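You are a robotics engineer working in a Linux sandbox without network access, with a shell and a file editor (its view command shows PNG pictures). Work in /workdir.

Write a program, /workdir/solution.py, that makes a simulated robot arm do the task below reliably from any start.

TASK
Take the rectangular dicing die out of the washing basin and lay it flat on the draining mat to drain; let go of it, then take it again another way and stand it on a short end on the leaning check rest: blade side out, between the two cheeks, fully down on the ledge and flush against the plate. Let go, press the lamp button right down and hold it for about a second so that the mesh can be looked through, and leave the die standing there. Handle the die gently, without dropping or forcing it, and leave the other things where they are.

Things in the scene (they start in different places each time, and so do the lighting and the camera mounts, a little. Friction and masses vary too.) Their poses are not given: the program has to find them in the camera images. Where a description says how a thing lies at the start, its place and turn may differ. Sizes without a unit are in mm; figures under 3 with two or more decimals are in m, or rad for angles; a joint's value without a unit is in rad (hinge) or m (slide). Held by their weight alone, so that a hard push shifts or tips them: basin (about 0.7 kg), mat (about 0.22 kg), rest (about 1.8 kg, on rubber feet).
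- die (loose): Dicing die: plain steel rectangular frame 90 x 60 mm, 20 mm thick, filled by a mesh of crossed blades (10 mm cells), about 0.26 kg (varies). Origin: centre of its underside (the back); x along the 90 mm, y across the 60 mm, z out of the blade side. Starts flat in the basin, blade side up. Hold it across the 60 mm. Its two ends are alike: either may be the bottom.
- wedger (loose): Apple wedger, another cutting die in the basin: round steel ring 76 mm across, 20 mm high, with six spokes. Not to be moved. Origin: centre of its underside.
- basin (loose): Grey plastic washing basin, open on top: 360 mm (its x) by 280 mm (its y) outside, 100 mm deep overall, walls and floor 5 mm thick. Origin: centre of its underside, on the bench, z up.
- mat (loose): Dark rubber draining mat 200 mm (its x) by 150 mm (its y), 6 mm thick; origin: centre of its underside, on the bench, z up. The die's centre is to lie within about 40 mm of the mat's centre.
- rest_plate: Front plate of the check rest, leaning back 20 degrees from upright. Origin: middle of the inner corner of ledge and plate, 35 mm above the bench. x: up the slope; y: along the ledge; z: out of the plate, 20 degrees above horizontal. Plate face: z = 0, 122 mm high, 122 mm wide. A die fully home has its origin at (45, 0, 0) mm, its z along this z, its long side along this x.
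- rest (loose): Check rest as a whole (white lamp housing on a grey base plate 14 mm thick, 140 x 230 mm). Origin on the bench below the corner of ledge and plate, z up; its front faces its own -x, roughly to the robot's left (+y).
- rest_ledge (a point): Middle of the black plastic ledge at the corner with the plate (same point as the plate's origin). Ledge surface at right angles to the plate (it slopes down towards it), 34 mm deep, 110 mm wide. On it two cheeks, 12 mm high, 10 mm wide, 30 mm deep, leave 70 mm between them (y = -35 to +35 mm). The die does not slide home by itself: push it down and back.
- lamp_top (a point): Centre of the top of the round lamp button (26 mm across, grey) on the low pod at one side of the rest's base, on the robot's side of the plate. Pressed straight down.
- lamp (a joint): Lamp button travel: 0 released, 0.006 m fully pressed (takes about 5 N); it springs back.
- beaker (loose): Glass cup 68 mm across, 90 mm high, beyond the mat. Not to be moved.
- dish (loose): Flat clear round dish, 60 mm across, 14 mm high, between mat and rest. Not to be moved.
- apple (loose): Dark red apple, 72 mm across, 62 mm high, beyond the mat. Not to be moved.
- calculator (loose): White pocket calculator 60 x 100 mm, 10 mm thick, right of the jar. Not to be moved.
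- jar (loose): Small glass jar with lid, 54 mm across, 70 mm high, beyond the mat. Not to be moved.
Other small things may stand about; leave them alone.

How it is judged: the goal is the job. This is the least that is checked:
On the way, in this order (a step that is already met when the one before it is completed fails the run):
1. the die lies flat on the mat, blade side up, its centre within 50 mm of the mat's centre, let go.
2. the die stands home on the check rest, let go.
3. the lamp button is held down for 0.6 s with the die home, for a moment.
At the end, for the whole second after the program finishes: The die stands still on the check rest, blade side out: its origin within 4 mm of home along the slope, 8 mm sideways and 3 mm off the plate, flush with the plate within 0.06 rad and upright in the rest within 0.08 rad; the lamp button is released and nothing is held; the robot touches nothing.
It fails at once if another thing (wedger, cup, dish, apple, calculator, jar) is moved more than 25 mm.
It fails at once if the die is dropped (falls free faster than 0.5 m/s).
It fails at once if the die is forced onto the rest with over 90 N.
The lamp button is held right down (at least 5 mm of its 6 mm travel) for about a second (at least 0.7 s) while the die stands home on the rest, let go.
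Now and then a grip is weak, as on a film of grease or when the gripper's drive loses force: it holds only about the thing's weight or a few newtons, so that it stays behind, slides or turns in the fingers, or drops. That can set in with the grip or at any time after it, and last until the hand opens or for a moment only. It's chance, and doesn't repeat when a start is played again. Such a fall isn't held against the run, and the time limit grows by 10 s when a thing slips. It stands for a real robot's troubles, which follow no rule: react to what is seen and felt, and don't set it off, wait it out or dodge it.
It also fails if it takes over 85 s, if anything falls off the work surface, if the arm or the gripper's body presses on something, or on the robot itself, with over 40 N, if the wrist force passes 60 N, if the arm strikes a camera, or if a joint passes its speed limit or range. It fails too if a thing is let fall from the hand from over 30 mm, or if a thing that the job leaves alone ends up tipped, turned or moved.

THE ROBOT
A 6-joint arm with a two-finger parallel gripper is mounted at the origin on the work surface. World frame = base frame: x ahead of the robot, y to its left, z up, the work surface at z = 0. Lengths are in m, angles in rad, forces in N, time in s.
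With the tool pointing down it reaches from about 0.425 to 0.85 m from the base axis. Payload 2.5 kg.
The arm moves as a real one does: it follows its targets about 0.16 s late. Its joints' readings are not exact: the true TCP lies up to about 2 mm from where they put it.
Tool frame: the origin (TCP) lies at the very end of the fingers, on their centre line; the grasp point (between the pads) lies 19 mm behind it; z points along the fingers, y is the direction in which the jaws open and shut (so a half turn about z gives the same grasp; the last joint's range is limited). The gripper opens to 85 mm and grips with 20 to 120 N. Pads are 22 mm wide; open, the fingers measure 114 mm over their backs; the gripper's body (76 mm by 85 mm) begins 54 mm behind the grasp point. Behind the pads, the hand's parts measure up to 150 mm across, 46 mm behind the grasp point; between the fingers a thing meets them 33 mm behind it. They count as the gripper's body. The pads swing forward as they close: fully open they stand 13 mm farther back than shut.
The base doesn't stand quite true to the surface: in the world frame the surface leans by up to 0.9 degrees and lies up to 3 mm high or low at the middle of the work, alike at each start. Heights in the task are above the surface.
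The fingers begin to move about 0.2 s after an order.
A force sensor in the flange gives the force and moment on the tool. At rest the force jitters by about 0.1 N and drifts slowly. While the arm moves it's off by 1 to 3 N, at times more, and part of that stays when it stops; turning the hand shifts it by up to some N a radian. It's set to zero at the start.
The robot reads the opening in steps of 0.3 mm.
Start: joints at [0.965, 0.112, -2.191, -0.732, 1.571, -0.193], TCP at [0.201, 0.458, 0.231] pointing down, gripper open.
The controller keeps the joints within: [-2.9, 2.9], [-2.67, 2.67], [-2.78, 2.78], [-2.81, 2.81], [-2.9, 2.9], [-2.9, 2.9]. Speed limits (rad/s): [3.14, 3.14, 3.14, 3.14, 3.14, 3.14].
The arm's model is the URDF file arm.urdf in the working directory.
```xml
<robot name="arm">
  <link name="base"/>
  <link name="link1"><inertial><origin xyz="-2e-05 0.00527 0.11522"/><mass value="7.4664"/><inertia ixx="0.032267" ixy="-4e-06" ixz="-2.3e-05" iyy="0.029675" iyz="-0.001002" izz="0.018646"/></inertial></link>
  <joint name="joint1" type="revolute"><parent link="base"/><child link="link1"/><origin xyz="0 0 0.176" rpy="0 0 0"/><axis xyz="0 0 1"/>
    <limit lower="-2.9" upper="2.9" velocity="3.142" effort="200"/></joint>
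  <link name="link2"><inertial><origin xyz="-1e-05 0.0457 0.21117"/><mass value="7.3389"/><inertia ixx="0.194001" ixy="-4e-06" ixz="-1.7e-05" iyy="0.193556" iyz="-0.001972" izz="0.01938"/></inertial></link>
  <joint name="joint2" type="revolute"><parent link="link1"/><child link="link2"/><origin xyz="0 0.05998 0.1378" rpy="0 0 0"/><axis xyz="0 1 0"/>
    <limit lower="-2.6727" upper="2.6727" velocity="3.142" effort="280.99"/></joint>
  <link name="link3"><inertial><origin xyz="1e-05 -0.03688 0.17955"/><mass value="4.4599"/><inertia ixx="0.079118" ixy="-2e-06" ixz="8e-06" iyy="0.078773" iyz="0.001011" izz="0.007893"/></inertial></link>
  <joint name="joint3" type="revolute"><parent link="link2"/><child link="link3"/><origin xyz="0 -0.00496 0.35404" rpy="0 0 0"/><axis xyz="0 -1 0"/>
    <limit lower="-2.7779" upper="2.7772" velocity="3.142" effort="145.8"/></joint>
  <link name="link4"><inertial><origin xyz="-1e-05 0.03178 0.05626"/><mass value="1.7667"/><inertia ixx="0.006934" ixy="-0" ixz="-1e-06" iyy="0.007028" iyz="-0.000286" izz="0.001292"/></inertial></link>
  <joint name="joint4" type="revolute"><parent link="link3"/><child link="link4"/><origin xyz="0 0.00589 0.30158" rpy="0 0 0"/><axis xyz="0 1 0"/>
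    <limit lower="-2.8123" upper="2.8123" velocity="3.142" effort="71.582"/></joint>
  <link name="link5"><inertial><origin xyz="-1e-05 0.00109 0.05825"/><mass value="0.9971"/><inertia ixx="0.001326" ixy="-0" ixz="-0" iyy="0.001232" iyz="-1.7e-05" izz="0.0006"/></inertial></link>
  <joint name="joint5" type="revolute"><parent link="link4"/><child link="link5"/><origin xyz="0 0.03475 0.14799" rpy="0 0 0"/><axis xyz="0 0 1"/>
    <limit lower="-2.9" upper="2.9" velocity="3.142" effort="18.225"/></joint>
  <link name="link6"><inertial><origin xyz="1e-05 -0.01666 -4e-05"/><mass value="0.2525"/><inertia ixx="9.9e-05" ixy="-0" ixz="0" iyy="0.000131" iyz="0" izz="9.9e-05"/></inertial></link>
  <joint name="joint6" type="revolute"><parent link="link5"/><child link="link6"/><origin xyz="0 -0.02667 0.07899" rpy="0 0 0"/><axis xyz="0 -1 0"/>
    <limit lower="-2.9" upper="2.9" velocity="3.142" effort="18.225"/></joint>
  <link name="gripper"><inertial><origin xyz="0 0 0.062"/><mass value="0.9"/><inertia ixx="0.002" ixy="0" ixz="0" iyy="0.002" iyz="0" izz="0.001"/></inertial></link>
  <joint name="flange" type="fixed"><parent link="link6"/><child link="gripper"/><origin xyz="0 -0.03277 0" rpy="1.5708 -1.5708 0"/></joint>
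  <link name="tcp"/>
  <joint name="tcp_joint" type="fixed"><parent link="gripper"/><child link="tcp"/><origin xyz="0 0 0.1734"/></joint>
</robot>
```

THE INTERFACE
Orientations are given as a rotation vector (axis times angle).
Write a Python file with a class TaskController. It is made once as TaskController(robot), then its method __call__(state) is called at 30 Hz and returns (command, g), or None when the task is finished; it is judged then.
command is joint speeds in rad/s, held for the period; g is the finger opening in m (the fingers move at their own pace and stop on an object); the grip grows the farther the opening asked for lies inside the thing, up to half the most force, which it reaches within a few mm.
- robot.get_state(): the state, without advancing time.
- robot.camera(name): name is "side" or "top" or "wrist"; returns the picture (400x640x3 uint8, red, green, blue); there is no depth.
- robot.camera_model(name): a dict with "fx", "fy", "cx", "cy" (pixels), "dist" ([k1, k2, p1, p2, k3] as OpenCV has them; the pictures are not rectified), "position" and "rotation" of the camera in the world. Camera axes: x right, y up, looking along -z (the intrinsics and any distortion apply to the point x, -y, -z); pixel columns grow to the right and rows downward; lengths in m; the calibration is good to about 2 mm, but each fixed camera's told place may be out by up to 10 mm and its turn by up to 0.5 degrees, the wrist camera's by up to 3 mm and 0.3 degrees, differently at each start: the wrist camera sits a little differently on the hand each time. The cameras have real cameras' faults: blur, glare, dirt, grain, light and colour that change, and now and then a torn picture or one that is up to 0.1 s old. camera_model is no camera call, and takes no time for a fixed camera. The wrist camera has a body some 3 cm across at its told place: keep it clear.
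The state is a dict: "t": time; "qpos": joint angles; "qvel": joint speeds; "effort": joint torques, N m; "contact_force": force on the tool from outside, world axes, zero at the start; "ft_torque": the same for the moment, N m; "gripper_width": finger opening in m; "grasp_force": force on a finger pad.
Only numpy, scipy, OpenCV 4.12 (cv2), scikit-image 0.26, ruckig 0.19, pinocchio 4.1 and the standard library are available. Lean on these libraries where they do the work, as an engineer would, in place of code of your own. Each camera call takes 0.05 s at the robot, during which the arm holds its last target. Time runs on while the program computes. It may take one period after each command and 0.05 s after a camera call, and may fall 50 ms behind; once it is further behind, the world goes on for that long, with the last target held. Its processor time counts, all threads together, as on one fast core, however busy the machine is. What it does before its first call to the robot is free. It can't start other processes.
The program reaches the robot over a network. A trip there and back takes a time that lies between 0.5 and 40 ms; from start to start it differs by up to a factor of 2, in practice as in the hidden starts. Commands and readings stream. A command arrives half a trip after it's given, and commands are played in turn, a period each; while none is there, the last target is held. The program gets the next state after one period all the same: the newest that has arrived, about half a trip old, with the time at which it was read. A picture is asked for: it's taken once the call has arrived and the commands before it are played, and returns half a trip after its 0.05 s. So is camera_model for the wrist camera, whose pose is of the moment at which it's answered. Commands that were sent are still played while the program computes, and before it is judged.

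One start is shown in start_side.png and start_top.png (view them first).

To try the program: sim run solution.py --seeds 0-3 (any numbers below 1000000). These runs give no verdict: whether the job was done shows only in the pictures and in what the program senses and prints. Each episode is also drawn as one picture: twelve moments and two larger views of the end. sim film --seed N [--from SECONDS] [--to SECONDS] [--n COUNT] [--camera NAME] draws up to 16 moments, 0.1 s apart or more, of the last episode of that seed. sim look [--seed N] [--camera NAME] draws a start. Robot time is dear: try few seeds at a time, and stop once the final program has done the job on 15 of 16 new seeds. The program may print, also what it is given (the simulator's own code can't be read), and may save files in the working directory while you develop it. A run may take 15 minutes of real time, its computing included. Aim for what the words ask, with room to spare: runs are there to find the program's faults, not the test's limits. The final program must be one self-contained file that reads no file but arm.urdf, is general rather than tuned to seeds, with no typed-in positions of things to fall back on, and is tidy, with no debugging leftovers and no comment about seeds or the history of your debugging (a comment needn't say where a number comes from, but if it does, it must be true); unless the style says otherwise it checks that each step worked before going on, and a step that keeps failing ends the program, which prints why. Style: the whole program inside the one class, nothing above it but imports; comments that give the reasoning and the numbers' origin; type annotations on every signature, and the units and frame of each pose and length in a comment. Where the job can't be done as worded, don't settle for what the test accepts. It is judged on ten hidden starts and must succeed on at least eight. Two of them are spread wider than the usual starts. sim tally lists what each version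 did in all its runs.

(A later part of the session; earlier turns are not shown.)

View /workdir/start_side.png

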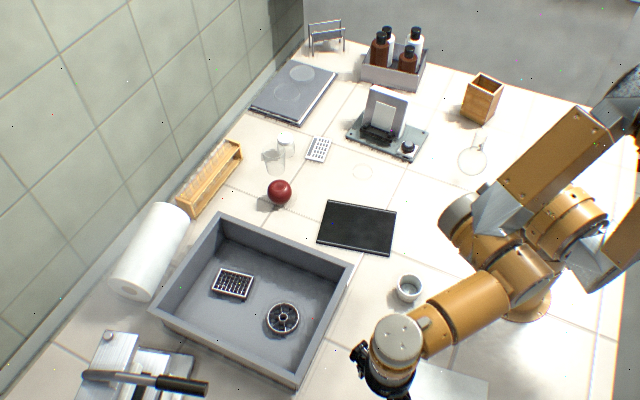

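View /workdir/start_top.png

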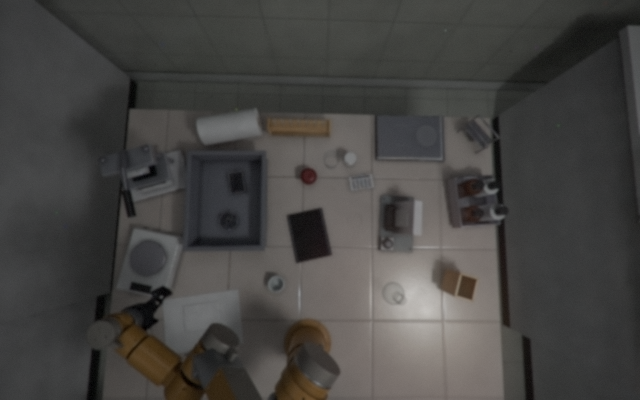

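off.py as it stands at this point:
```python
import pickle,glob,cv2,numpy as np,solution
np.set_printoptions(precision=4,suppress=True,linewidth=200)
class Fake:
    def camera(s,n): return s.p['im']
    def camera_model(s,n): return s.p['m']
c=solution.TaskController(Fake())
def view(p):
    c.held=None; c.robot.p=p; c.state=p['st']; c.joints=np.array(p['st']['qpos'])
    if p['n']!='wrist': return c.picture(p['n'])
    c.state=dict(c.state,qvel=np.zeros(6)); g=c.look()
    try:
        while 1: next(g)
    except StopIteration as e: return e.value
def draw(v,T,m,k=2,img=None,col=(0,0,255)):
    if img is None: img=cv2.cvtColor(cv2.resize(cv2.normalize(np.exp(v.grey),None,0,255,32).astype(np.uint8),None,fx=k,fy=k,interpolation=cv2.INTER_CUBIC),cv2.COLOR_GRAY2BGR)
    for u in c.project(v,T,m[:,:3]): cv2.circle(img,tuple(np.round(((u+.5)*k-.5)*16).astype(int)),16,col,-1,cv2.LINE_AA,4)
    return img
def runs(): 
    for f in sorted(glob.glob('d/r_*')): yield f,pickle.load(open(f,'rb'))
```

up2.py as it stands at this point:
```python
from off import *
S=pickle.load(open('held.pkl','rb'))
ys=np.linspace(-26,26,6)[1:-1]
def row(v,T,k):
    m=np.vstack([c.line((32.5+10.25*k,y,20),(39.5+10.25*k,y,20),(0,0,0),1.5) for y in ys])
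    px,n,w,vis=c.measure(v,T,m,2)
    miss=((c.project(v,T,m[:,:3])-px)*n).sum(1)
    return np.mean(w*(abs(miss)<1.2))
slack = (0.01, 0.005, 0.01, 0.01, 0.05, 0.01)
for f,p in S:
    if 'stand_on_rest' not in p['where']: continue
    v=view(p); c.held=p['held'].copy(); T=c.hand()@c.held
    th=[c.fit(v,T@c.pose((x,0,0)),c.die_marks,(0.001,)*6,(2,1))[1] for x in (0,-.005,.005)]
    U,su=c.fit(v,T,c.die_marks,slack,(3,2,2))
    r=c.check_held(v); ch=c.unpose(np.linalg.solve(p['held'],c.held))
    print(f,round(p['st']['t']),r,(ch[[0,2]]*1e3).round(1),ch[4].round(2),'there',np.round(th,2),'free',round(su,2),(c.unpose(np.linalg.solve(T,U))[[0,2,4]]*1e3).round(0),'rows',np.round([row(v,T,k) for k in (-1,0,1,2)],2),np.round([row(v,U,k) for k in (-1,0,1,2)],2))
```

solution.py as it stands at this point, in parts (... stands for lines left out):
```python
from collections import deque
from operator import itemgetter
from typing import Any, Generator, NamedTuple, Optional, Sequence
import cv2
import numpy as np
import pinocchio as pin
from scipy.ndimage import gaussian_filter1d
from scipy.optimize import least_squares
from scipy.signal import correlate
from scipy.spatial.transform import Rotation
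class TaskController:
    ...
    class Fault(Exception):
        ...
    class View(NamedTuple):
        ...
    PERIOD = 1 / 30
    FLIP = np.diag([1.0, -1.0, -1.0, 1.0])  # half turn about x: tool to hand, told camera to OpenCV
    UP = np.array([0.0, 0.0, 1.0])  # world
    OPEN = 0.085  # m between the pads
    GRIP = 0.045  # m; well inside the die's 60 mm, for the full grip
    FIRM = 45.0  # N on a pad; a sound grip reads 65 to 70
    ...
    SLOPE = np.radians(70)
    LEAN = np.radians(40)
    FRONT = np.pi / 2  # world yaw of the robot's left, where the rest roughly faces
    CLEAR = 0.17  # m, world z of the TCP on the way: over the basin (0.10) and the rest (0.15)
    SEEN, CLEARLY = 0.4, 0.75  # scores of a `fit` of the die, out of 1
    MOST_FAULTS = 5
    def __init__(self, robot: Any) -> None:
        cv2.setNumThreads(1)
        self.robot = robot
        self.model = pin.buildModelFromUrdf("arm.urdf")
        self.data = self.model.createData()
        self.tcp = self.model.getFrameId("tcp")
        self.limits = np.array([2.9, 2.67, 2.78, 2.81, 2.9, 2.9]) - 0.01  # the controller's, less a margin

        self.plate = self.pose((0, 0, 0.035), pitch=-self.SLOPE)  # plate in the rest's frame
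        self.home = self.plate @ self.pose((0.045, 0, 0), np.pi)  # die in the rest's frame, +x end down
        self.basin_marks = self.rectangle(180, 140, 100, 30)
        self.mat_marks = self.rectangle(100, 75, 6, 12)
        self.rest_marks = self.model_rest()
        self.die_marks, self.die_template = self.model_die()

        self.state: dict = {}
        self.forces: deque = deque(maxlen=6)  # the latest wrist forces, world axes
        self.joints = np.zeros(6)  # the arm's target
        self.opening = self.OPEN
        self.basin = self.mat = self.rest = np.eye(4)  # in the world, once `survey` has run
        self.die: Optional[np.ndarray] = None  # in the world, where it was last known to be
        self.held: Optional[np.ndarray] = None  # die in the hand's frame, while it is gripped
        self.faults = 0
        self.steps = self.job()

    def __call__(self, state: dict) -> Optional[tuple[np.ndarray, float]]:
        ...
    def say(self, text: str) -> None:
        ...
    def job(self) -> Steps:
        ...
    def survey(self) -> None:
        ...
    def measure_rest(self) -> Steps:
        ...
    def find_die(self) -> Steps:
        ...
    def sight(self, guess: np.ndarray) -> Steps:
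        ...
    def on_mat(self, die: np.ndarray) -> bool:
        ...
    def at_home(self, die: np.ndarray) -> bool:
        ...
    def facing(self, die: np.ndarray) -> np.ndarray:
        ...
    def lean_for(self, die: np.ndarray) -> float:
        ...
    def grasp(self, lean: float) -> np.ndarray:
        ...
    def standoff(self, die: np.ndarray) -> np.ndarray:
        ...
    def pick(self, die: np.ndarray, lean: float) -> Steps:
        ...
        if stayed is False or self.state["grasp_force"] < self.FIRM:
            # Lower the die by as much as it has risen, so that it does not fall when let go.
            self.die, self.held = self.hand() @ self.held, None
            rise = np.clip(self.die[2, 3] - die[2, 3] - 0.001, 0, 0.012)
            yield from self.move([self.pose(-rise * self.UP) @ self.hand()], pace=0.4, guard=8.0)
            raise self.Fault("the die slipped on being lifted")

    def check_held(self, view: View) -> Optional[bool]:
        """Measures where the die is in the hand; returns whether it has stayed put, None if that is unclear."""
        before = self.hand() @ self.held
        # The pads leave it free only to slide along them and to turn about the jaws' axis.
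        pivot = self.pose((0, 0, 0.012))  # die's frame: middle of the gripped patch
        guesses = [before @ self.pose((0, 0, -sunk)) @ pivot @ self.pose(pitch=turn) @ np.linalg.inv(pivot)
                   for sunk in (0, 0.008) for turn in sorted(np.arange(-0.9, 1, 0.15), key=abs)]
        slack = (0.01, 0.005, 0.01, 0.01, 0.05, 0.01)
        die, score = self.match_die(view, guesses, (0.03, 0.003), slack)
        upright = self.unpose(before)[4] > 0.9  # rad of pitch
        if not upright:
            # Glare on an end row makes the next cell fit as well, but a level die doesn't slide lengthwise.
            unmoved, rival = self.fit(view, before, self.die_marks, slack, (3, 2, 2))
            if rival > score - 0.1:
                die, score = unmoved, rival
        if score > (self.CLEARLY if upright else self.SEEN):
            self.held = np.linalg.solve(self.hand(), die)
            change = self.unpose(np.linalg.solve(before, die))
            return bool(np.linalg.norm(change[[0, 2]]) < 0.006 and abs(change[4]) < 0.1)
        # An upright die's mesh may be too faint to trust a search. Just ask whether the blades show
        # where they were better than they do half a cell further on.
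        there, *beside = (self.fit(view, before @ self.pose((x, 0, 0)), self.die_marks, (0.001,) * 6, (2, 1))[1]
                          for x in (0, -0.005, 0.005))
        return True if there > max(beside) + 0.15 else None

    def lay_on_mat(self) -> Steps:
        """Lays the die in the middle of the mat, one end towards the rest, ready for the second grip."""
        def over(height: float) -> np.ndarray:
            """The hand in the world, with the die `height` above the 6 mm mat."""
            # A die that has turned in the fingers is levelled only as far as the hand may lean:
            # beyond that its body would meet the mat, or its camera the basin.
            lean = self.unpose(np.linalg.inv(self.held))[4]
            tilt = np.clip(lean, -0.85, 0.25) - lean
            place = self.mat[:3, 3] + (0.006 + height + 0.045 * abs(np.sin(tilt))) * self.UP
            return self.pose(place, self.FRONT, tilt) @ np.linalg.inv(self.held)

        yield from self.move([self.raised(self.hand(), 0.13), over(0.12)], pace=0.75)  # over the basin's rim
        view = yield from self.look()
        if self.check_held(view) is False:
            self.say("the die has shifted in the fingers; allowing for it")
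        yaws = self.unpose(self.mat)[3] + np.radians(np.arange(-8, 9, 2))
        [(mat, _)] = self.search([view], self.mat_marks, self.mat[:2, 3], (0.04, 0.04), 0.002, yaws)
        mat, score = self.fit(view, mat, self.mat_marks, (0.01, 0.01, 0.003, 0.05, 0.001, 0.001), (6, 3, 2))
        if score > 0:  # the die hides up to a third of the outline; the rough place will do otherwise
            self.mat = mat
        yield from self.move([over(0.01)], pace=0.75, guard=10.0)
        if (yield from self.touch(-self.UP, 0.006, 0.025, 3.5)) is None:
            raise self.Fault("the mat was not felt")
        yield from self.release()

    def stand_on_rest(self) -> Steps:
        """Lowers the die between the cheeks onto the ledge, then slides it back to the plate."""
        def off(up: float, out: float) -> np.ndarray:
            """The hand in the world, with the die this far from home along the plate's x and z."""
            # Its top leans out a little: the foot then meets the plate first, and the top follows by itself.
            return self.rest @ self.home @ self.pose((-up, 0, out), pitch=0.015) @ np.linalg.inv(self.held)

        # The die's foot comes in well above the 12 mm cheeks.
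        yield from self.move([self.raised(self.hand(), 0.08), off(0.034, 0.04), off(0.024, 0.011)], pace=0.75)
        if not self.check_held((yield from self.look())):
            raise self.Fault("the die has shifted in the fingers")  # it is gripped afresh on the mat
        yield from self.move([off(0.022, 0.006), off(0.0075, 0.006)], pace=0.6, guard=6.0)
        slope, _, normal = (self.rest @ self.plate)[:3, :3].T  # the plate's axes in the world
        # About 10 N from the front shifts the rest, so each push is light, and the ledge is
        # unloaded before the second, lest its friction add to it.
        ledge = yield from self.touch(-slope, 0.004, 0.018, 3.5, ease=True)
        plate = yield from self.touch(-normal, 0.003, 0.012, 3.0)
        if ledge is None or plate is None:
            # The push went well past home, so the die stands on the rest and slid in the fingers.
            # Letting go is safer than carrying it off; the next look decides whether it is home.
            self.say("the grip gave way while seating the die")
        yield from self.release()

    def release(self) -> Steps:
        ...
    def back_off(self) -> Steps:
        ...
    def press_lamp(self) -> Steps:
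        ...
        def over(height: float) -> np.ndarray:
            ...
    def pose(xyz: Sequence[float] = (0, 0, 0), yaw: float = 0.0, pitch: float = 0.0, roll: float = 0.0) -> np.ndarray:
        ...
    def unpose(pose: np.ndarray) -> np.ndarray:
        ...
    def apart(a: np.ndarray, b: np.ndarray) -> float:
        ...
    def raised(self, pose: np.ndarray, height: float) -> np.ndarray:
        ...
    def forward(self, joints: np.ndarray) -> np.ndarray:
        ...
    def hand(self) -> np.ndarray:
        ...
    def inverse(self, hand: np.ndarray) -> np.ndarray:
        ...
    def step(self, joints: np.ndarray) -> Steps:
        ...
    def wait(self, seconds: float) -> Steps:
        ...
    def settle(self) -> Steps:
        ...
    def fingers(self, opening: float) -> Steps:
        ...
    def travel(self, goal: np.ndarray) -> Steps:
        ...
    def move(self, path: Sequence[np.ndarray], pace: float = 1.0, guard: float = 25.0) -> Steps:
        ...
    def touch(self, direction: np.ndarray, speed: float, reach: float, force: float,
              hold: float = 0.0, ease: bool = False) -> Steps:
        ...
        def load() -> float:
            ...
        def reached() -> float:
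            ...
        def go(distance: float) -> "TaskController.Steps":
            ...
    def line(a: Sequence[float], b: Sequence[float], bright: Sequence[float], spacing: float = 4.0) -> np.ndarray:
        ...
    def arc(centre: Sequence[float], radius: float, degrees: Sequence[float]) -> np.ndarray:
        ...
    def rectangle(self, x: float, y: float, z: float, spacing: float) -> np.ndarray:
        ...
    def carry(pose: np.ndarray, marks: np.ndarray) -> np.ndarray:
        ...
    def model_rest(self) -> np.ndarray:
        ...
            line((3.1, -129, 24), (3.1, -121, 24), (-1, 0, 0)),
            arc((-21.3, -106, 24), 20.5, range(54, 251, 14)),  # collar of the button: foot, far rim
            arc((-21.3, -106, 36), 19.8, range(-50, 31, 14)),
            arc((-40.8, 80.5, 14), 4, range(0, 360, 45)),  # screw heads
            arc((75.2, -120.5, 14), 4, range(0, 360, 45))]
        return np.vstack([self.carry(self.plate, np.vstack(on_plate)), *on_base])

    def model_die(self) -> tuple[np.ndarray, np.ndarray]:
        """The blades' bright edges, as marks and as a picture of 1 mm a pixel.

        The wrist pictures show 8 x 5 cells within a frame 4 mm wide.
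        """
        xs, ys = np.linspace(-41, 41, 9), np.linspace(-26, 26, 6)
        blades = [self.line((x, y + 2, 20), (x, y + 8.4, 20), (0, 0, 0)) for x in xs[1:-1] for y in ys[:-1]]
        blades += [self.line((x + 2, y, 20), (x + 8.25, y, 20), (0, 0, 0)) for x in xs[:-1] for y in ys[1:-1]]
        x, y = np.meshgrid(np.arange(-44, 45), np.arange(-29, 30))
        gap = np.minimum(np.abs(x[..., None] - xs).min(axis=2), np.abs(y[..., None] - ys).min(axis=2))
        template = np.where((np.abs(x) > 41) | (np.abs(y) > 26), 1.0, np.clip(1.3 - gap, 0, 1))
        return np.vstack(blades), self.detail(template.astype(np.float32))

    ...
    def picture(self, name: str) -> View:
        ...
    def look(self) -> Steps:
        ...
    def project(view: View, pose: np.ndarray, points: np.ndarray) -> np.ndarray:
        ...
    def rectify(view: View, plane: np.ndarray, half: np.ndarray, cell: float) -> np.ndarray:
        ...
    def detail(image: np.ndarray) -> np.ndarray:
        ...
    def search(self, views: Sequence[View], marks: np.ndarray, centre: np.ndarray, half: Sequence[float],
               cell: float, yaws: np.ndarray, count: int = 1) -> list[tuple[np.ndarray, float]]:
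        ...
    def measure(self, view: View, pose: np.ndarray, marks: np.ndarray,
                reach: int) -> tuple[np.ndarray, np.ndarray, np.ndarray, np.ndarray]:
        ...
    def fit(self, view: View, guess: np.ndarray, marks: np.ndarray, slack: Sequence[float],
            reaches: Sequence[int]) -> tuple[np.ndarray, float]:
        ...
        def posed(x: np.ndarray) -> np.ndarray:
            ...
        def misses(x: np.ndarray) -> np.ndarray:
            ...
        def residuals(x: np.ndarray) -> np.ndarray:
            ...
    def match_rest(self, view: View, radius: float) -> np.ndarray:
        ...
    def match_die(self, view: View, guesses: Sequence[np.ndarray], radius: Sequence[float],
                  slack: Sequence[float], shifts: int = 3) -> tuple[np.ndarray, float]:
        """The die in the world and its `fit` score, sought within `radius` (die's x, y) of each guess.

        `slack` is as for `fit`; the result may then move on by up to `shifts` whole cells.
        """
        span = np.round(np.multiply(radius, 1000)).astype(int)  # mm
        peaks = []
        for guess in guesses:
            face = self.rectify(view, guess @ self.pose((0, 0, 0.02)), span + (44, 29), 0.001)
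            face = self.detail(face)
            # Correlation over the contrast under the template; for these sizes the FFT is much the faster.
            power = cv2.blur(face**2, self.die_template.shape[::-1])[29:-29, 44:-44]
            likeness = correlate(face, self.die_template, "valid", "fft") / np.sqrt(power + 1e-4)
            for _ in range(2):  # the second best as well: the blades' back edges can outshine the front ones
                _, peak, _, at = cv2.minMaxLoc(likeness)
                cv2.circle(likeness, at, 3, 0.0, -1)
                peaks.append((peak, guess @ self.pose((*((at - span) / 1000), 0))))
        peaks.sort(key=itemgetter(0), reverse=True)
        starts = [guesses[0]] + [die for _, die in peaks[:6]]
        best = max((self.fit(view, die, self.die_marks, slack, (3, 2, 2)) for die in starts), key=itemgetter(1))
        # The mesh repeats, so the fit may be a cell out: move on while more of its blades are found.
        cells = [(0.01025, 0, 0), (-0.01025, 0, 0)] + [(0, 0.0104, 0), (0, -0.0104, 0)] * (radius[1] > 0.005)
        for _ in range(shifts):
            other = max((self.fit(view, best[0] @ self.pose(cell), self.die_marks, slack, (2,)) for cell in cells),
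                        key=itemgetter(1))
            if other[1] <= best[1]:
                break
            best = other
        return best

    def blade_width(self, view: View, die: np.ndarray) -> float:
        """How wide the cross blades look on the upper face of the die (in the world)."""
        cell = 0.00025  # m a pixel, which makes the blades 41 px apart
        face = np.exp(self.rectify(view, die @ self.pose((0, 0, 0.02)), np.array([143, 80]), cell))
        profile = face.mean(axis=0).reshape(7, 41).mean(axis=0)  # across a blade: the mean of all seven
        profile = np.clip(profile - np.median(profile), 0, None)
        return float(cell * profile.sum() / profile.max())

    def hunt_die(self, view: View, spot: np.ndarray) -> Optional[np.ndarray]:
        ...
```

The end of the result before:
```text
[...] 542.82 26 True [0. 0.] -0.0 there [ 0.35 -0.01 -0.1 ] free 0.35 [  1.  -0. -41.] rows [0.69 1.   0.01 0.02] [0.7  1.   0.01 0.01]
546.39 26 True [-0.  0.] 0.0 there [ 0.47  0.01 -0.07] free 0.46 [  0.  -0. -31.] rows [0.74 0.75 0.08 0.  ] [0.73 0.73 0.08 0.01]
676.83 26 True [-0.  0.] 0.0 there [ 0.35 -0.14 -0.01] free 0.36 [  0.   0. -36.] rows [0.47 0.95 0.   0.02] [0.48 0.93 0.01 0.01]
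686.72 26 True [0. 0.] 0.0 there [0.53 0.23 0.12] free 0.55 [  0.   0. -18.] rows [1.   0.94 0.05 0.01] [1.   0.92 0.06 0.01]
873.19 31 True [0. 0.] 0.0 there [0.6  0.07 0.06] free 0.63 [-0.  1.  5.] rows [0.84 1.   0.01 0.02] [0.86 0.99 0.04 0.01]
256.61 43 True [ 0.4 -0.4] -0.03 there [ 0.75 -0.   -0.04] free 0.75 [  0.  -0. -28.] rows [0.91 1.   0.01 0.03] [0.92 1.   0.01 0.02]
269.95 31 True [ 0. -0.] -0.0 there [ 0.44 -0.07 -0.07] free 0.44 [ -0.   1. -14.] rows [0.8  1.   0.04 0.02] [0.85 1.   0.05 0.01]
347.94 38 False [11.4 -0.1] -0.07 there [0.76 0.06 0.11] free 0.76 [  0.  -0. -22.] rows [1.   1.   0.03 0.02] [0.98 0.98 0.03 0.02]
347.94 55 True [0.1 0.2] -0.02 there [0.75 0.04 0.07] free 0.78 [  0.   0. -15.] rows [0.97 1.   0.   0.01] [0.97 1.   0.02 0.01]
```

```bash
cd /workdir && cat > up3.py <<'E'
from off import *
exec(open('up2.py').read().split('for f,p in S')[0])
piv=c.pose((0,0,.012))
R={}
for f,p in S:
    v=view(p); c.held=p['held'].copy(); T=c.hand()@c.held
    if 'stand_on_rest' in p['where']:
        if row(v,T,0)<.4: continue
        for name,D in [(f'x{x}',c.pose((x/1e3,0,0))) for x in (-10,-6,-3,0,2,3,4,5,6,8,10,15)]+[(f'z{x}',c.pose((0,0,x/1e3))) for x in (-6,-3,3,6)]+[(f'p{a}',piv@c.pose(pitch=a)@np.linalg.inv(piv)) for a in (-.3,-.2,-.1,-.05,.05,.1,.2,.3)]+[(f'y{x}',c.pose((0,x/1e3,0))) for x in (-.5,.5)]:
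            W=T@np.linalg.inv(D)
            R.setdefault(name,[]).append(row(v,W,0)-row(v,W,1))
        continue
    U,su=c.fit(v,T,c.die_marks,slack,(3,2,2))
    md=c.match_die; sc=[]
    def m(*a,**k): o=md(*a,**k); sc.append(o[1]); return o
    c.match_die=m; r=c.check_held(v); del c.match_die
    ch=c.unpose(np.linalg.solve(p['held'],c.held)); H=c.hand()@c.held
    print(f,round(p['st']['t']),p['where'][-2],r,(ch[[0,2]]*1e3).round(1),ch[4].round(2),'search',round(sc[0],2),'unm',round(su,2),'rows',np.round([row(v,U,k) for k in (0,1)],2),np.round([row(v,H,k) for k in (0,1)],2))
for k,x in R.items(): print(k,np.percentile(x,[0,10,50,90,100]).round(2))
E
python3 up3.py
```

```text
951.46 7 look True [-1.1 -1.4] 0.0 search 0.87 unm 0.87 rows [1.   0.04] [1.   0.04]
951.46 10 look True [0.5 0.1] -0.01 search 0.87 unm 0.87 rows [1. 0.] [1. 0.]
951.46 21 look True [0.3 0.3] 0.01 search 0.87 unm 0.87 rows [1.   0.01] [1.   0.01]
080.50 6 look True [0.2 0.5] 0.0 search 0.85 unm 0.84 rows [1.   0.01] [1.   0.01]
080.50 9 look True [-0.1 -0.5] 0.0 search 0.87 unm 0.87 rows [0.97 0.  ] [0.97 0.  ]
080.50 19 look True [0.8 0.5] 0.01 search 0.87 unm 0.87 rows [1. 0.] [1. 0.]
080.66 7 look True [-1.1 -1.4] 0.0 search 0.87 unm 0.87 rows [1.   0.02] [1.   0.02]
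080.66 10 look True [0.5 0.1] -0.01 search 0.87 unm 0.87 rows [1.   0.01] [1.   0.01]
080.66 20 look True [0.1 0.5] 0.02 search 0.85 unm 0.85 rows [1.   0.01] [1.   0.01]
083.55 7 look True [-0.3 -0.1] -0.0 search 0.85 unm 0.85 rows [1.   0.01] [1.   0.01]
083.55 12 look True [ 0.1 -0.3] -0.0 search 0.83 unm 0.82 rows [1. 0.] [1. 0.]
083.55 21 look True [0.4 1. ] 0.02 search 0.85 unm 0.84 rows [1. 0.] [1. 0.]
103.89 7 look True [-1.1 -1.6] 0.0 search 0.82 unm 0.82 rows [0.84 0.01] [0.84 0.01]
103.89 12 look True [-0.1 -0.5] -0.0 search 0.79 unm 0.72 rows [0.   0.08] [0.   0.08]
103.89 22 look False [ -3.3 -10.2] 0.03 search 0.76 unm 0.21 rows [0.3  0.06] [1.   0.01]
856.96 11 look True [0.  1.4] -0.0 search 0.85 unm 0.36 rows [0.02 0.  ] [0.97 0.01]
856.96 14 look True [-0.3 -0.1] -0.0 search 0.87 unm 0.87 rows [1.   0.01] [1.   0.01]
856.96 22 look True [0.1 1.2] 0.02 search 0.87 unm 0.33 rows [0.02 0.01] [1.   0.02]
858.31 11 look True [-1.4 -0.4] 0.02 search 0.58 unm 0.36 rows [0.68 0.  ] [0.47 0.01]
858.31 14 look True [-0.3  0.8] 0.0 search 0.82 unm 0.82 rows [0.9 0. ] [0.9 0. ]
858.31 23 look True [-0.1  1.5] 0.02 search 0.79 unm 0.78 rows [1.   0.03] [1.   0.03]
861.07 11 look True [0.5 1.6] -0.01 search 0.84 unm 0.27 rows [0.01 0.06] [1.   0.05]
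861.07 14 look True [-0.6  0.1] 0.01 search 0.63 unm 0.61 rows [0.44 0.04] [0.44 0.04]
861.07 23 look True [0.5 1.3] 0.0 search 0.85 unm 0.29 rows [0.03 0.  ] [1.   0.01]
863.40 12 look True [1.3 1.2] -0.01 search 0.87 unm 0.87 rows [1. 0.] [1. 0.]
863.40 15 look True [-0.3 -0.1] 0.0 search 0.87 unm 0.87 rows [1. 0.] [1. 0.]
863.40 23 look True [0.2 1.2] 0.01 search 0.85 unm 0.85 rows [1. 0.] [1. 0.]
099.84 15 look True [0.4 1.1] 0.0 search 0.85 unm 0.85 rows [0.96 0.01] [0.96 0.01]
099.84 25 look True [-0.   1.3] 0.0 search 0.76 unm 0.76 rows [0.5  0.01] [0.5  0.01]
099.84 27 look True [-0.6 -0.5] 0.01 search 0.87 unm 0.87 rows [1.   0.01] [1.   0.01]
099.84 36 look True [-0.3  1.8] 0.01 search 0.79 unm 0.79 rows [1.   0.02] [1.   0.02]
249.18 12 look True [1.3 2.3] -0.02 search 0.8 unm 0.22 rows [0.15 0.01] [1. 0.]
249.18 14 look True [0. 0.] -0.0 search 0.85 unm 0.85 rows [1. 0.] [1. 0.]
249.18 23 look True [0.3 0.8] 0.01 search 0.87 unm 0.27 rows [0.01 0.02] [1.   0.01]
249.18 34 look True [0.1 1.7] -0.0 search 0.87 unm 0.27 rows [0.01 0.01] [1.   0.02]
249.18 37 look True [0.3 0.1] -0.0 search 0.87 unm 0.87 rows [1.   0.01] [1.   0.01]
249.18 45 look True [0.2 0.8] 0.01 search 0.87 unm 0.25 rows [0.02 0.01] [1.   0.01]
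416.09 12 look True [0.8 0.9] 0.0 search 0.78 unm 0.76 rows [1. 0.] [1. 0.]
416.09 14 look True [ 0.4 -0.1] -0.0 search 0.87 unm 0.87 rows [1.   0.01] [1.   0.01]
416.09 23 look True [-0.2  1.3] 0.02 search 0.87 unm 0.87 rows [1.   0.02] [1.   0.02]
416.09 29 look True [-0.8  1.1] 0.02 search 1.0 unm 1.0 rows [1.   0.01] [1.   0.01]
416.09 44 look True [0.2 1. ] 0.01 search 0.76 unm 0.76 rows [1. 0.] [1. 0.]
416.09 53 look True [0.1 0.8] 0.01 search 0.78 unm 0.78 rows [1. 0.] [1. 0.]
416.09 61 look True [-0.2  1.2] 0.02 search 0.87 unm 0.87 rows [1. 0.] [1. 0.]
416.09 82 look None [0. 0.] 0.0 search 0.32 unm -0.22 rows [0.37 0.52] [0.36 0.16]
676.95 11 look True [0.5 1.4] -0.01 search 0.85 unm 0.38 rows [0.11 0.  ] [0.95 0.02]
676.95 14 look True [-0.5 -0.2] 0.0 search 0.87 unm 0.87 rows [1.   0.01] [1.   0.01]
676.95 23 look False [ -0.6 -10.4] 0.02 search 0.87 unm 0.15 rows [0.75 0.04] [1.   0.02]
676.95 28 look True [-0.1  1.2] 0.02 search 0.87 unm 0.33 rows [0.02 0.03] [1. 0.]
685.68 12 look True [0.9 0.9] 0.0 search 0.79 unm 0.62 rows [1.   0.01] [1.   0.01]
685.68 15 look True [-0.2 -5.8] 0.03 search 0.97 unm 0.28 rows [0.88 0.4 ] [1.   0.01]
685.68 23 look True [-0.3  1.5] 0.02 search 0.84 unm 0.84 rows [1.   0.03] [1.   0.03]
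685.68 37 look None [0. 0.] 0.0 search 0.28 unm -0.0 rows [0.35 0.2 ] [0.16 0.11]
080.76 12 look True [0.5 0.9] -0.0 search 0.81 unm 0.81 rows [0.94 0.  ] [0.94 0.  ]
080.76 15 look True [ 0.4 -0.1] -0.0 search 0.87 unm 0.87 rows [1. 0.] [1. 0.]
080.76 23 look True [-0.2  1.4] 0.02 search 0.84 unm 0.84 rows [1.   0.03] [1.   0.03]
080.76 30 look False [ 20.2 -11.6] 0.0 search 0.82 unm 0.31 rows [0.96 1.  ] [1. 0.]
080.76 42 look True [-0.1  1.4] 0.02 search 0.87 unm 0.87 rows [1.   0.02] [1.   0.02]
101.28 12 look True [0.1 0.5] 0.01 search 0.75 unm 0.74 rows [0.95 0.01] [0.95 0.01]
101.28 21 look True [0.2 0.7] -0.0 search 0.87 unm 0.87 rows [1.   0.01] [1.   0.01]
101.28 24 look True [0.1 0.4] -0.0 search 0.87 unm 0.87 rows [1.   0.01] [1.   0.01]
101.28 32 look True [-0.2  2.2] 0.02 search 0.73 unm 0.73 rows [1.   0.02] [1.   0.02]
101.28 46 look None [0. 0.] 0.0 search 0.46 unm 0.23 rows [0.74 0.75] [0.   0.03]
104.47 11 look True [0.1 2.1] -0.01 search 0.62 unm 0.23 rows [0.03 0.03] [0.54 0.02]
104.47 14 look True [-0.5 -0.3] 0.0 search 0.84 unm 0.84 rows [1.   0.01] [1.   0.01]
104.47 23 look True [0.  1.9] 0.03 search 0.74 unm 0.25 rows [0.02 0.01] [1.  0.1]
104.47 36 look True [-0.1  1.7] -0.0 search 0.72 unm 0.72 rows [1.   0.01] [1.   0.01]
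104.47 38 look True [0.4 0.2] -0.0 search 0.71 unm 0.71 rows [1.   0.01] [1.   0.01]
104.47 46 look True [-0.   1.9] 0.03 search 0.79 unm 0.27 rows [0.   0.04] [1.   0.11]
533.86 12 look True [0.2 0.7] 0.01 search 0.76 unm 0.76 rows [0.95 0.01] [0.95 0.01]
533.86 14 look True [-0.3  0.2] -0.0 search 0.85 unm 0.85 rows [1.   0.01] [1.   0.01]
533.86 23 look True [-0.4  2.2] 0.03 search 0.69 unm 0.68 rows [1.   0.02] [1.   0.02]
539.73 12 look True [1.1 0.8] 0.0 search 0.87 unm 0.87 rows [1.   0.02] [1.   0.02]
539.73 14 look True [-0.2 -0.5] 0.0 search 0.83 unm 0.83 rows [1.   0.02] [1.   0.02]
539.73 23 look True [0.1 2.1] 0.02 search 0.74 unm 0.71 rows [1.   0.06] [1.   0.06]
542.82 12 look True [0.2 1.3] -0.0 search 0.87 unm 0.87 rows [0.9  0.01] [0.9  0.01]
542.82 15 look True [-0.1  0.2] 0.0 search 0.87 unm 0.87 rows [1.   0.01] [1.   0.01]
542.82 23 look True [0.4 0.9] 0.01 search 0.85 unm 0.85 rows [1.   0.01] [1.   0.01]
546.39 12 look True [0.9 1. ] -0.01 search 0.87 unm 0.87 rows [0.93 0.01] [0.93 0.01]
546.39 15 look True [-0.7 -3.4] 0.02 search 0.93 unm 0.66 rows [0.98 0.01] [0.97 0.01]
546.39 24 look True [0.1 1. ] 0.02 search 0.87 unm 0.87 rows [1.   0.04] [1.   0.04]
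676.83 12 look True [0.3 0.9] 0.0 search 0.94 unm 0.94 rows [1.   0.01] [1.   0.01]
676.83 14 look True [-0.1 -0. ] 0.0 search 0.91 unm 0.91 rows [0.99 0.  ] [0.99 0.  ]
676.83 23 look True [0.3 1.8] 0.02 search 0.73 unm 0.71 rows [1.   0.03] [1.   0.03]
686.72 12 look True [0.2 0.8] 0.0 search 0.88 unm 0.88 rows [0.83 0.01] [0.83 0.01]
686.72 14 look True [-0.3 -0.2] 0.0 search 0.94 unm 0.94 rows [0.98 0.  ] [0.98 0.  ]
686.72 23 look True [-1.4 -2.1] 0.05 search 0.85 unm 0.82 rows [0.9 0. ] [0.9 0. ]
873.19 12 look False [  0.3 -10.6] 0.01 search 0.99 unm -0.18 rows [0.12 0.  ] [1. 0.]
873.19 17 look True [-0.2  0.7] 0.0 search 0.87 unm 0.32 rows [0. 0.] [1. 0.]
873.19 20 look True [-0.2 -0.1] -0.0 search 0.94 unm 0.94 rows [0.95 0.  ] [0.95 0.  ]
873.19 28 look True [0.2 0.8] 0.02 search 0.87 unm 0.31 rows [0. 0.] [1.   0.01]
256.61 12 look True [0.4 1.5] -0.0 search 0.74 unm 0.34 rows [0.07 0.  ] [0.24 0.  ]
256.61 29 look True [0.7 1.4] -0.01 search 0.65 unm 0.25 rows [0.03 0.01] [0.8  0.01]
256.61 32 look True [-0.4 -0.3] 0.0 search 0.66 unm 0.66 rows [1. 0.] [1. 0.]
256.61 40 look True [0.7 1.6] 0.01 search 0.55 unm 0.12 rows [0.   0.01] [1. 0.]
269.95 12 look False [ -0.8 -10.1] -0.01 search 0.97 unm 0.19 rows [1.  0.4] [1.   0.01]
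269.95 17 look True [1.  1.4] -0.01 search 0.84 unm 0.84 rows [1.   0.01] [1.   0.01]
269.95 20 look True [ 0. -1.] 0.0 search 0.87 unm 0.87 rows [1.   0.01] [1.   0.01]
269.95 28 look True [-0.1  1.1] 0.02 search 0.87 unm 0.87 rows [1.   0.01] [1.   0.01]
347.94 12 look True [0.8 1. ] -0.0 search 0.55 unm 0.55 rows [0.79 0.  ] [0.79 0.  ]
347.94 16 look True [-0.1 -0. ] 0.01 search 0.64 unm 0.64 rows [0.83 0.01] [0.83 0.01]
347.94 24 look False [ -0.6 -10.6] 0.02 search 0.87 unm 0.87 rows [1.   0.02] [1.   0.02]
347.94 30 look False [ -0.8 -10.7] 0.01 search 0.84 unm 0.84 rows [1.   0.02] [1.   0.02]
347.94 35 look True [0.1 0.8] 0.01 search 0.87 unm 0.85 rows [1.   0.01] [1.   0.01]
347.94 41 look True [-0.8 -0. ] 0.05 search 0.78 unm 0.71 rows [0.01 0.  ] [0.01 0.  ]
347.94 53 look True [-0.6  1.3] 0.01 search 0.85 unm 0.84 rows [1.   0.02] [1.   0.02]
x-10 [-0.1  -0.03  0.    0.05  0.09]
x-6 [0.06 0.16 0.33 0.4  0.46]
x-3 [0.35 0.54 0.74 0.8  0.93]
x0 [0.65 0.71 0.9  0.99 1.  ]
x2 [0.45 0.58 0.73 0.83 0.85]
x3 [0.33 0.44 0.55 0.69 0.74]
x4 [0.08 0.28 0.37 0.46 0.54]
x5 [-0.04  0.07  0.22  0.33  0.36]
x6 [-0.19 -0.06  0.09  0.26  0.36]
x8 [-0.48 -0.38 -0.19 -0.06 -0.01]
x10 [-0.53 -0.43 -0.05  0.05  0.17]
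x15 [-0.43 -0.23 -0.07  0.16  0.17]
z-6 [0.17 0.23 0.39 0.47 0.52]
z-3 [0.47 0.55 0.8  0.94 0.98]
z3 [0.43 0.54 0.68 0.86 0.97]
z6 [0.1  0.21 0.29 0.43 0.49]
p-0.3 [-0.17 -0.05  0.02  0.11  0.19]
p-0.2 [0.08 0.17 0.3  0.37 0.42]
p-0.1 [0.49 0.58 0.69 0.74 0.88]
p-0.05 [0.68 0.74 0.93 0.99 1.  ]
p0.05 [0.58 0.68 0.9  0.98 1.  ]
p0.1 [0.43 0.48 0.67 0.82 0.89]
p0.2 [0.2  0.26 0.42 0.49 0.52]
p0.3 [0.02 0.12 0.23 0.3  0.39]
y-0.5 [-0.06 -0.02  0.29  0.7   0.86]
y0.5 [-0.03  0.06  0.45  0.87  0.99]
```

```bash
cd /workdir && cp solution.py v17.py && python3 - <<'E'
s=open('solution.py').read()
def rep(a,b):
    global s
    assert s.count(a)==1,(a,s.count(a)); s=s.replace(a,b)
a=s.index('    def check_held'); b=s.index('    def lay_on_mat')
s=s[:a]+'''    def check_held(self, view: View) -> Optional[bool]:
        """Measures where the die is in the hand; returns whether it has stayed put, None if that is unclear."""
        before = self.hand() @ self.held
        if self.unpose(before)[4] > 0.9:  # rad of pitch; an upright die's mesh is too faint to trust a search
            return self.ends_there(view, before)
        # The pads leave it free only to slide along them and to turn about the jaws' axis.
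        pivot = self.pose((0, 0, 0.012))  # die's frame: middle of the gripped patch
        guesses = [before @ self.pose((0, 0, -sunk)) @ pivot @ self.pose(pitch=turn) @ np.linalg.inv(pivot)
                   for sunk in (0, 0.008) for turn in sorted(np.arange(-0.9, 1, 0.15), key=abs)]
        slack = (0.01, 0.005, 0.01, 0.01, 0.05, 0.01)
        die, score = self.match_die(view, guesses, (0.03, 0.003), slack)
        if score < self.SEEN:
            return None
        # Glare on an end row makes the next cell fit as well, but a level die doesn't slide lengthwise.
        slid = self.CELL * round(np.linalg.solve(before, die)[0, 3] / self.CELL)
        unmoved, rival = self.fit(view, die @ self.pose((-slid, 0, 0)), self.die_marks, slack, (2,))
        if rival > score - 0.1:
            die = unmoved
        self.held = np.linalg.solve(self.hand(), die)
        change = self.unpose(np.linalg.solve(before, die))
        return bool(np.linalg.norm(change[[0, 2]]) < 0.006 and abs(change[4]) < 0.1)

'''+s[b:]
rep('''    def blade_width(''','''    def ends_there(self, view: View, die: np.ndarray) -> bool:
        """Whether the lengthwise blades run up to the +x end of the die (in the world) and no further.

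        Unlike the mesh as a whole, this does not repeat with each cell. It shows a slide of about 5 mm.
        """
        def found(cells: int, aside: float) -> float:
            """The share of the end row's blades that show this many cells further on, and m aside."""
            pose = die @ self.pose((cells * self.CELL, aside, 0))
            pixels, _, weights, _ = self.measure(view, pose, self.end_marks, 2)
            misses = np.linalg.norm(pixels - self.project(view, pose, self.end_marks[:, :3]), axis=1)  # px
            return float(np.mean(weights * (misses < 1.2)))

        # Either of the last two rows will do, as glare may hide one.
        inside, aside = max((found(cells, y), y) for cells in (-1, 0) for y in np.linspace(-0.001, 0.001, 9))
        return inside > 0.45 and found(1, aside) < 0.25

    def blade_width(''')
rep('''    FIRM =''','''    CELL = 0.01025  # m from blade to blade along the die; see `model_die`
    FIRM =''')
rep("cells = [(0.01025, 0, 0), (-0.01025, 0, 0)] +","cells = [(self.CELL, 0, 0), (-self.CELL, 0, 0)] +")
rep("self.die_marks, self.die_template = self.model_die()","self.die_marks, self.end_marks, self.die_template = self.model_die()")
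rep('''    def model_die(self) -> tuple[np.ndarray, np.ndarray]:
        """The blades' bright edges, as marks and as a picture of 1 mm a pixel.
''','''    def model_die(self) -> tuple[np.ndarray, np.ndarray, np.ndarray]:
        """The blades' bright edges: marks on all, marks on the +x end row, and a picture of 1 mm a pixel.
''')
rep('''        x, y = np.meshgrid(np.arange(-44''','''        end_row = [self.line((32.5, y, 20), (39.5, y, 20), (0, 0, 0), 1.5) for y in ys[1:-1]]
        x, y = np.meshgrid(np.arange(-44''')
rep("return np.vstack(blades), self.detail","return np.vstack(blades), np.vstack(end_row), self.detail")
rep('''        if not self.check_held((yield from self.look())):
''','''        # A second look if need be, since a picture may be torn.
        if not (self.check_held((yield from self.look())) or self.check_held((yield from self.look()))):
''')
open('solution.py','w').write(s)
E
cat > up4.py <<'E'
from off import *
S=pickle.load(open('held.pkl','rb'))
piv=c.pose((0,0,.012)); R={}; n=0
for f,p in S:
    v=view(p); c.held=p['held'].copy(); T=c.hand()@c.held
    r=c.check_held(v); ch=c.unpose(np.linalg.solve(p['held'],c.held)); n+=r is True
    if r is not True or abs(ch[:3]).max()>.003: print(f,round(p['st']['t']),p['where'][-3:],r,(ch[[0,2]]*1e3).round(1),ch[4].round(2),c.unpose(T)[4].round(2))
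    if 'stand_on_rest' in p['where'] and r:
        for name,D in [(f'x{x}',c.pose((x/1e3,0,0))) for x in (-10,-6,-3,0,2,3,4,5,6,8,10,15,20)]+[(f'z{x}',c.pose((0,0,x/1e3))) for x in (-10,-6,-3,3,6)]+[(f'p{a}',piv@c.pose(pitch=a)@np.linalg.inv(piv)) for a in (-.5,-.3,-.2,-.1,-.05,.05,.1,.2,.3,.5)]+[(f'y{x}',c.pose((0,x/1e3,0))) for x in (-1,-.5,.5,1)]:
            R.setdefault(name,[]).append(c.ends_there(v,T@np.linalg.inv(D)))
print(n,len(S))
print({k:f'{sum(x)}/{len(x)}' for k,x in R.items()})
E
python3 up4.py
```

```text
103.89 22 ['check_held', 'look', 'picture'] False [ -3.3 -10.2] 0.03 0.01
103.89 24 ['check_held', 'look', 'picture'] False [0. 0.] 0.0 1.23
863.40 32 ['stand_on_rest', 'look', 'picture'] False [-0.  0.] 0.0 1.25
416.09 26 ['stand_on_rest', 'look', 'picture'] False [0. 0.] 0.0 1.24
416.09 82 ['pick', 'look', 'picture'] False [0. 0.] 0.0 1.46
676.95 23 ['pick', 'look', 'picture'] False [ -0.6 -10.4] 0.02 0.01
685.68 15 ['lay_on_mat', 'look', 'picture'] True [-0.2 -5.8] 0.03 0.0
685.68 37 ['pick', 'look', 'picture'] False [0. 0.] 0.0 1.38
080.76 26 ['stand_on_rest', 'look', 'picture'] False [0. 0.] -0.0 1.24
080.76 30 ['lay_on_mat', 'look', 'picture'] False [ 20.2 -11.6] 0.0 0.0
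101.28 46 ['pick', 'look', 'picture'] False [0. 0.] 0.0 1.21
101.28 48 ['stand_on_rest', 'look', 'picture'] False [0. 0.] 0.0 1.26
546.39 15 ['lay_on_mat', 'look', 'picture'] True [-0.7 -3.4] 0.02 0.0
873.19 12 ['pick', 'look', 'picture'] False [  0.3 -10.6] 0.01 -0.01
873.19 17 ['pick', 'look', 'picture'] True [-0.2  0.7] 0.0 -0.0
256.61 12 ['pick', 'look', 'picture'] True [0.4 1.6] -0.01 0.0
256.61 29 ['pick', 'look', 'picture'] True [0.7 1.4] -0.0 0.01
256.61 40 ['pick', 'look', 'picture'] True [0.2 2.4] 0.02 0.01
269.95 12 ['pick', 'look', 'picture'] False [ -0.8 -10.1] -0.01 0.01
347.94 24 ['pick', 'look', 'picture'] False [ -0.6 -10.6] 0.02 0.01
347.94 30 ['pick', 'look', 'picture'] False [ -0.8 -10.7] 0.01 0.01
123 138
{'x-10': '27/27', 'x-6': '26/27', 'x-3': '27/27', 'x0': '27/27', 'x2': '27/27', 'x3': '20/27', 'x4': '4/27', 'x5': '2/27', 'x6': '0/27', 'x8': '0/27', 'x10': '0/27', 'x15': '0/27', 'x20': '0/27', 'z-10': '6/27', 'z-6': '23/27', 'z-3': '27/27', 'z3': '27/27', 'z6': '27/27', 'p-0.5': '2/27', 'p-0.3': '19/27', 'p-0.2': '27/27', 'p-0.1': '27/27', 'p-0.05': '27/27', 'p0.05': '27/27', 'p0.1': '27/27', 'p0.2': '25/27', 'p0.3': '21/27', 'p0.5': '0/27', 'y-1': '27/27', 'y-0.5': '27/27', 'y0.5': '27/27', 'y1': '27/27'}
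```

```bash
cd /workdir && python3 - <<'E'
s=open('solution.py').read()
def rep(a,b):
    global s
    assert s.count(a)==1,(a,s.count(a)); s=s.replace(a,b)
rep('''            return self.ends_there(view, before)
''','''            die = self.match_end(view, before)
            if die is not None:
                self.held = np.linalg.solve(self.hand(), die)
            return die is not None
''')
rep('''    def ends_there(self, view: View, die: np.ndarray) -> bool:
        """Whether the lengthwise blades run up to the +x end of the die (in the world) and no further.

        Unlike the mesh as a whole, this does not repeat with each cell. It shows a slide of about 5 mm.
        """''','''    def match_end(self, view: View, die: np.ndarray) -> Optional[np.ndarray]:
        """The die (in the world) set right sideways; None unless its lengthwise blades stop at its +x end.

        Unlike the mesh as a whole, that does not repeat with each cell. It shows a slide of about 5 mm.
        """''')
rep('''        inside, aside = max((found(cells, y), y) for cells in (-1, 0) for y in np.linspace(-0.001, 0.001, 9))
        return inside > 0.45 and found(1, aside) < 0.25
''','''        inside, aside = max((found(cells, y), y) for cells in (-1, 0) for y in np.linspace(-0.004, 0.004, 33))
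        return die @ self.pose((0, aside, 0)) if inside > 0.6 and found(1, aside) < 0.25 else None
''')
rep("        # Either of the last two rows will do, as glare may hide one.\n","        # Either of the last two rows will do, as glare may hide one. The 4 mm allow for the camera's mount.\n")
open('solution.py','w').write(s)
w=open('up4.py').read().replace("c.ends_there(v,T@np.linalg.inv(D))","c.match_end(v,T@np.linalg.inv(D)) is not None").replace("(-1,-.5,.5,1)","(-3,-.6,.4,3)")
w=w.replace("    if 'stand_on_rest' in p['where'] and r:\n","    if 'stand_on_rest' in p['where'] and r:\n        Y.append(round(ch[1]*1e3,2))\n").replace("n=0","n=0; Y=[]")+'''
print(Y)
import time; t=time.time(); c.match_end(v,T); print(time.time()-t)'''
open('up4.py','w').write(w)
E
python3 up4.py | grep -v "0.0[01]*$"; awk 'length>120' solution.py
```

```text
103.89 24 ['check_held', 'look', 'picture'] False [0. 0.] 0.0 1.23
863.40 32 ['stand_on_rest', 'look', 'picture'] False [-0.  0.] 0.0 1.25
416.09 26 ['stand_on_rest', 'look', 'picture'] False [0. 0.] 0.0 1.24
416.09 82 ['pick', 'look', 'picture'] False [0. 0.] 0.0 1.46
685.68 37 ['pick', 'look', 'picture'] False [0. 0.] 0.0 1.38
080.76 26 ['stand_on_rest', 'look', 'picture'] False [0. 0.] -0.0 1.24
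101.28 46 ['pick', 'look', 'picture'] False [0. 0.] 0.0 1.21
101.28 48 ['stand_on_rest', 'look', 'picture'] False [0. 0.] 0.0 1.26
123 138
{'x-10': '27/27', 'x-6': '19/27', 'x-3': '23/27', 'x0': '27/27', 'x2': '27/27', 'x3': '17/27', 'x4': '1/27', 'x5': '0/27', 'x6': '0/27', 'x8': '0/27', 'x10': '0/27', 'x15': '0/27', 'x20': '0/27', 'z-10': '0/27', 'z-6': '7/27', 'z-3': '27/27', 'z3': '26/27', 'z6': '9/27', 'p-0.5': '0/27', 'p-0.3': '2/27', 'p-0.2': '20/27', 'p-0.1': '27/27', 'p-0.05': '27/27', 'p0.05': '27/27', 'p0.1': '27/27', 'p0.2': '17/27', 'p0.3': '0/27', 'p0.5': '0/27', 'y-3': '27/27', 'y-0.6': '27/27', 'y0.4': '27/27', 'y3': '27/27'}
[np.float64(0.25), np.float64(-0.25), np.float64(0.25), np.float64(0.25), np.float64(0.25), np.float64(0.0), np.float64(0.25), np.float64(-0.25), np.float64(0.25), np.float64(0.25), np.float64(-0.0), np.float64(0.25), np.float64(-0.0), np.float64(-0.0), np.float64(-0.0), np.float64(0.25), np.float64(-0.25), np.float64(0.25), np.float64(0.25), np.float64(-0.25), np.float64(0.25), np.float64(0.25), np.float64(0.25), np.float64(0.25), np.float64(0.25), np.float64(-0.25), np.float64(0.25)]
0.07207560539245605
```

```bash
cd /workdir && sed -i 's/if inside > 0.6 and/if inside > 0.55 and/' solution.py && python3 up4.py | tail -3 | head -1 && cat dev.py - > regrip.py <<'E'

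Base=TaskController
class TaskController(Base):
    once=False
    def at_home(s,die):
        r=super().at_home(die)
        if r and not s.once: s.once=True; s.say('   TEST: pretending not home'); return False
        return r
E
sim run regrip.py --seeds 203 2>&1 | grep -v "   rest" | tail -40
```

```text
{'x-10': '27/27', 'x-6': '20/27', 'x-3': '25/27', 'x0': '27/27', 'x2': '27/27', 'x3': '19/27', 'x4': '2/27', 'x5': '0/27', 'x6': '0/27', 'x8': '0/27', 'x10': '0/27', 'x15': '0/27', 'x20': '0/27', 'z-10': '0/27', 'z-6': '14/27', 'z-3': '27/27', 'z3': '27/27', 'z6': '16/27', 'p-0.5': '0/27', 'p-0.3': '5/27', 'p-0.2': '23/27', 'p-0.1': '27/27', 'p-0.05': '27/27', 'p0.05': '27/27', 'p0.1': '27/27', 'p0.2': '21/27', 'p0.3': '2/27', 'p0.5': '0/27', 'y-3': '27/27', 'y-0.6': '27/27', 'y0.4': '27/27', 'y3': '27/27'}
seed 203: ran (60.67 s, 1.26 s of it while the program computed)
  peaks (forces smoothed over 0.04 s; joint_speed as a share of its limit): {'wrist_N': 20.02, 'joint_speed': 0.7}
  printed:
    [ 6.7 s]    die [ 0.4753  0.2512 -0.002   2.8447 -0.0095  0.0183] 1.00 n=36
    [ 9.2 s]    die [ 0.4731  0.2513 -0.0007 -0.2969 -0.0049 -0.0167] 1.00 n=9
    [12.2 s]    die [ 0.472   0.2498  0.0097 -0.2931 -0.0008 -0.0193] 0.51 n=26
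    [15.8 s]    die [ 0.4896 -0.0846  0.1262  1.5718  0.0025  0.0006] 0.65 n=26
    [18.8 s]    touch 0.00019535395292366586 [ 0.0003 -0.0003  0.0082  1.6745  0.0015 -0.0013]
    [21.6 s]    die [ 0.4929 -0.1056  0.0008  1.5681  0.0064 -0.004 ] 1.00 n=9
    [21.6 s] the die lies on the mat
    [24.5 s]    die [ 0.494  -0.1051  0.0134  1.5675  0.0197 -0.0059] 0.84 n=26
    [30.5 s]    touch 4.901170782387054e-05 [-0.0027 -0.0001  0.0058 -0.      0.0156  0.0005]
    [33.4 s]    touch 0.00015185489803873353 [-0.0034 -0.0002 -0.0003  0.      0.0143 -0.001 ]
    [36.0 s]    die [ 0.4651 -0.3237  0.0737  1.6431  1.2228  0.0202] 0.99 n=9
    [36.0 s]    die [ 0.4651 -0.3237  0.0737  1.6431  1.2228  0.0202] 0.99 n=1
    [36.0 s] die from home: -1.4 mm up, -0.7 aside, -2.3 out, turned 0.002, tilted 0.007
    [36.0 s]    TEST: pretending not home
    [44.9 s]    touch 2.7955488972322348e-05 [ 0.0013 -0.0002  0.0061 -0.0001  0.0141 -0.    ]
    [48.4 s]    touch 9.336165925074441e-05 [ 0.      0.     -0.0021 -0.      0.0146 -0.0003]
    [51.0 s]    die [ 0.4645 -0.3238  0.0738  1.6424  1.2215  0.0224] 0.98 n=9
    [51.0 s]    die [ 0.4645 -0.3238  0.0738  1.6424  1.2215  0.0224] 0.98 n=1
    [51.0 s] die from home: -1.3 mm up, -0.0 aside, -2.4 out, turned 0.002, tilted 0.005
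    [56.3 s]    touch 0.005811990550815743 
    [56.3 s] lamp held down, 5.8 mm of travel felt
    [59.3 s]    die [ 0.4644 -0.3235  0.0738  1.6418  1.2224  0.0174] 0.99 n=9
    [59.3 s]    die [ 0.4644 -0.3235  0.0738  1.6418  1.2224  0.0174] 0.99 n=1
    [59.3 s] die from home: -1.5 mm up, 0.0 aside, -2.1 out, turned 0.002, tilted 0.006
    [59.3 s] done
    d/r_1799222949.09.pkl
seed 203 drawn, picture: /workdir/pics/film_53_203.png
1 run
```

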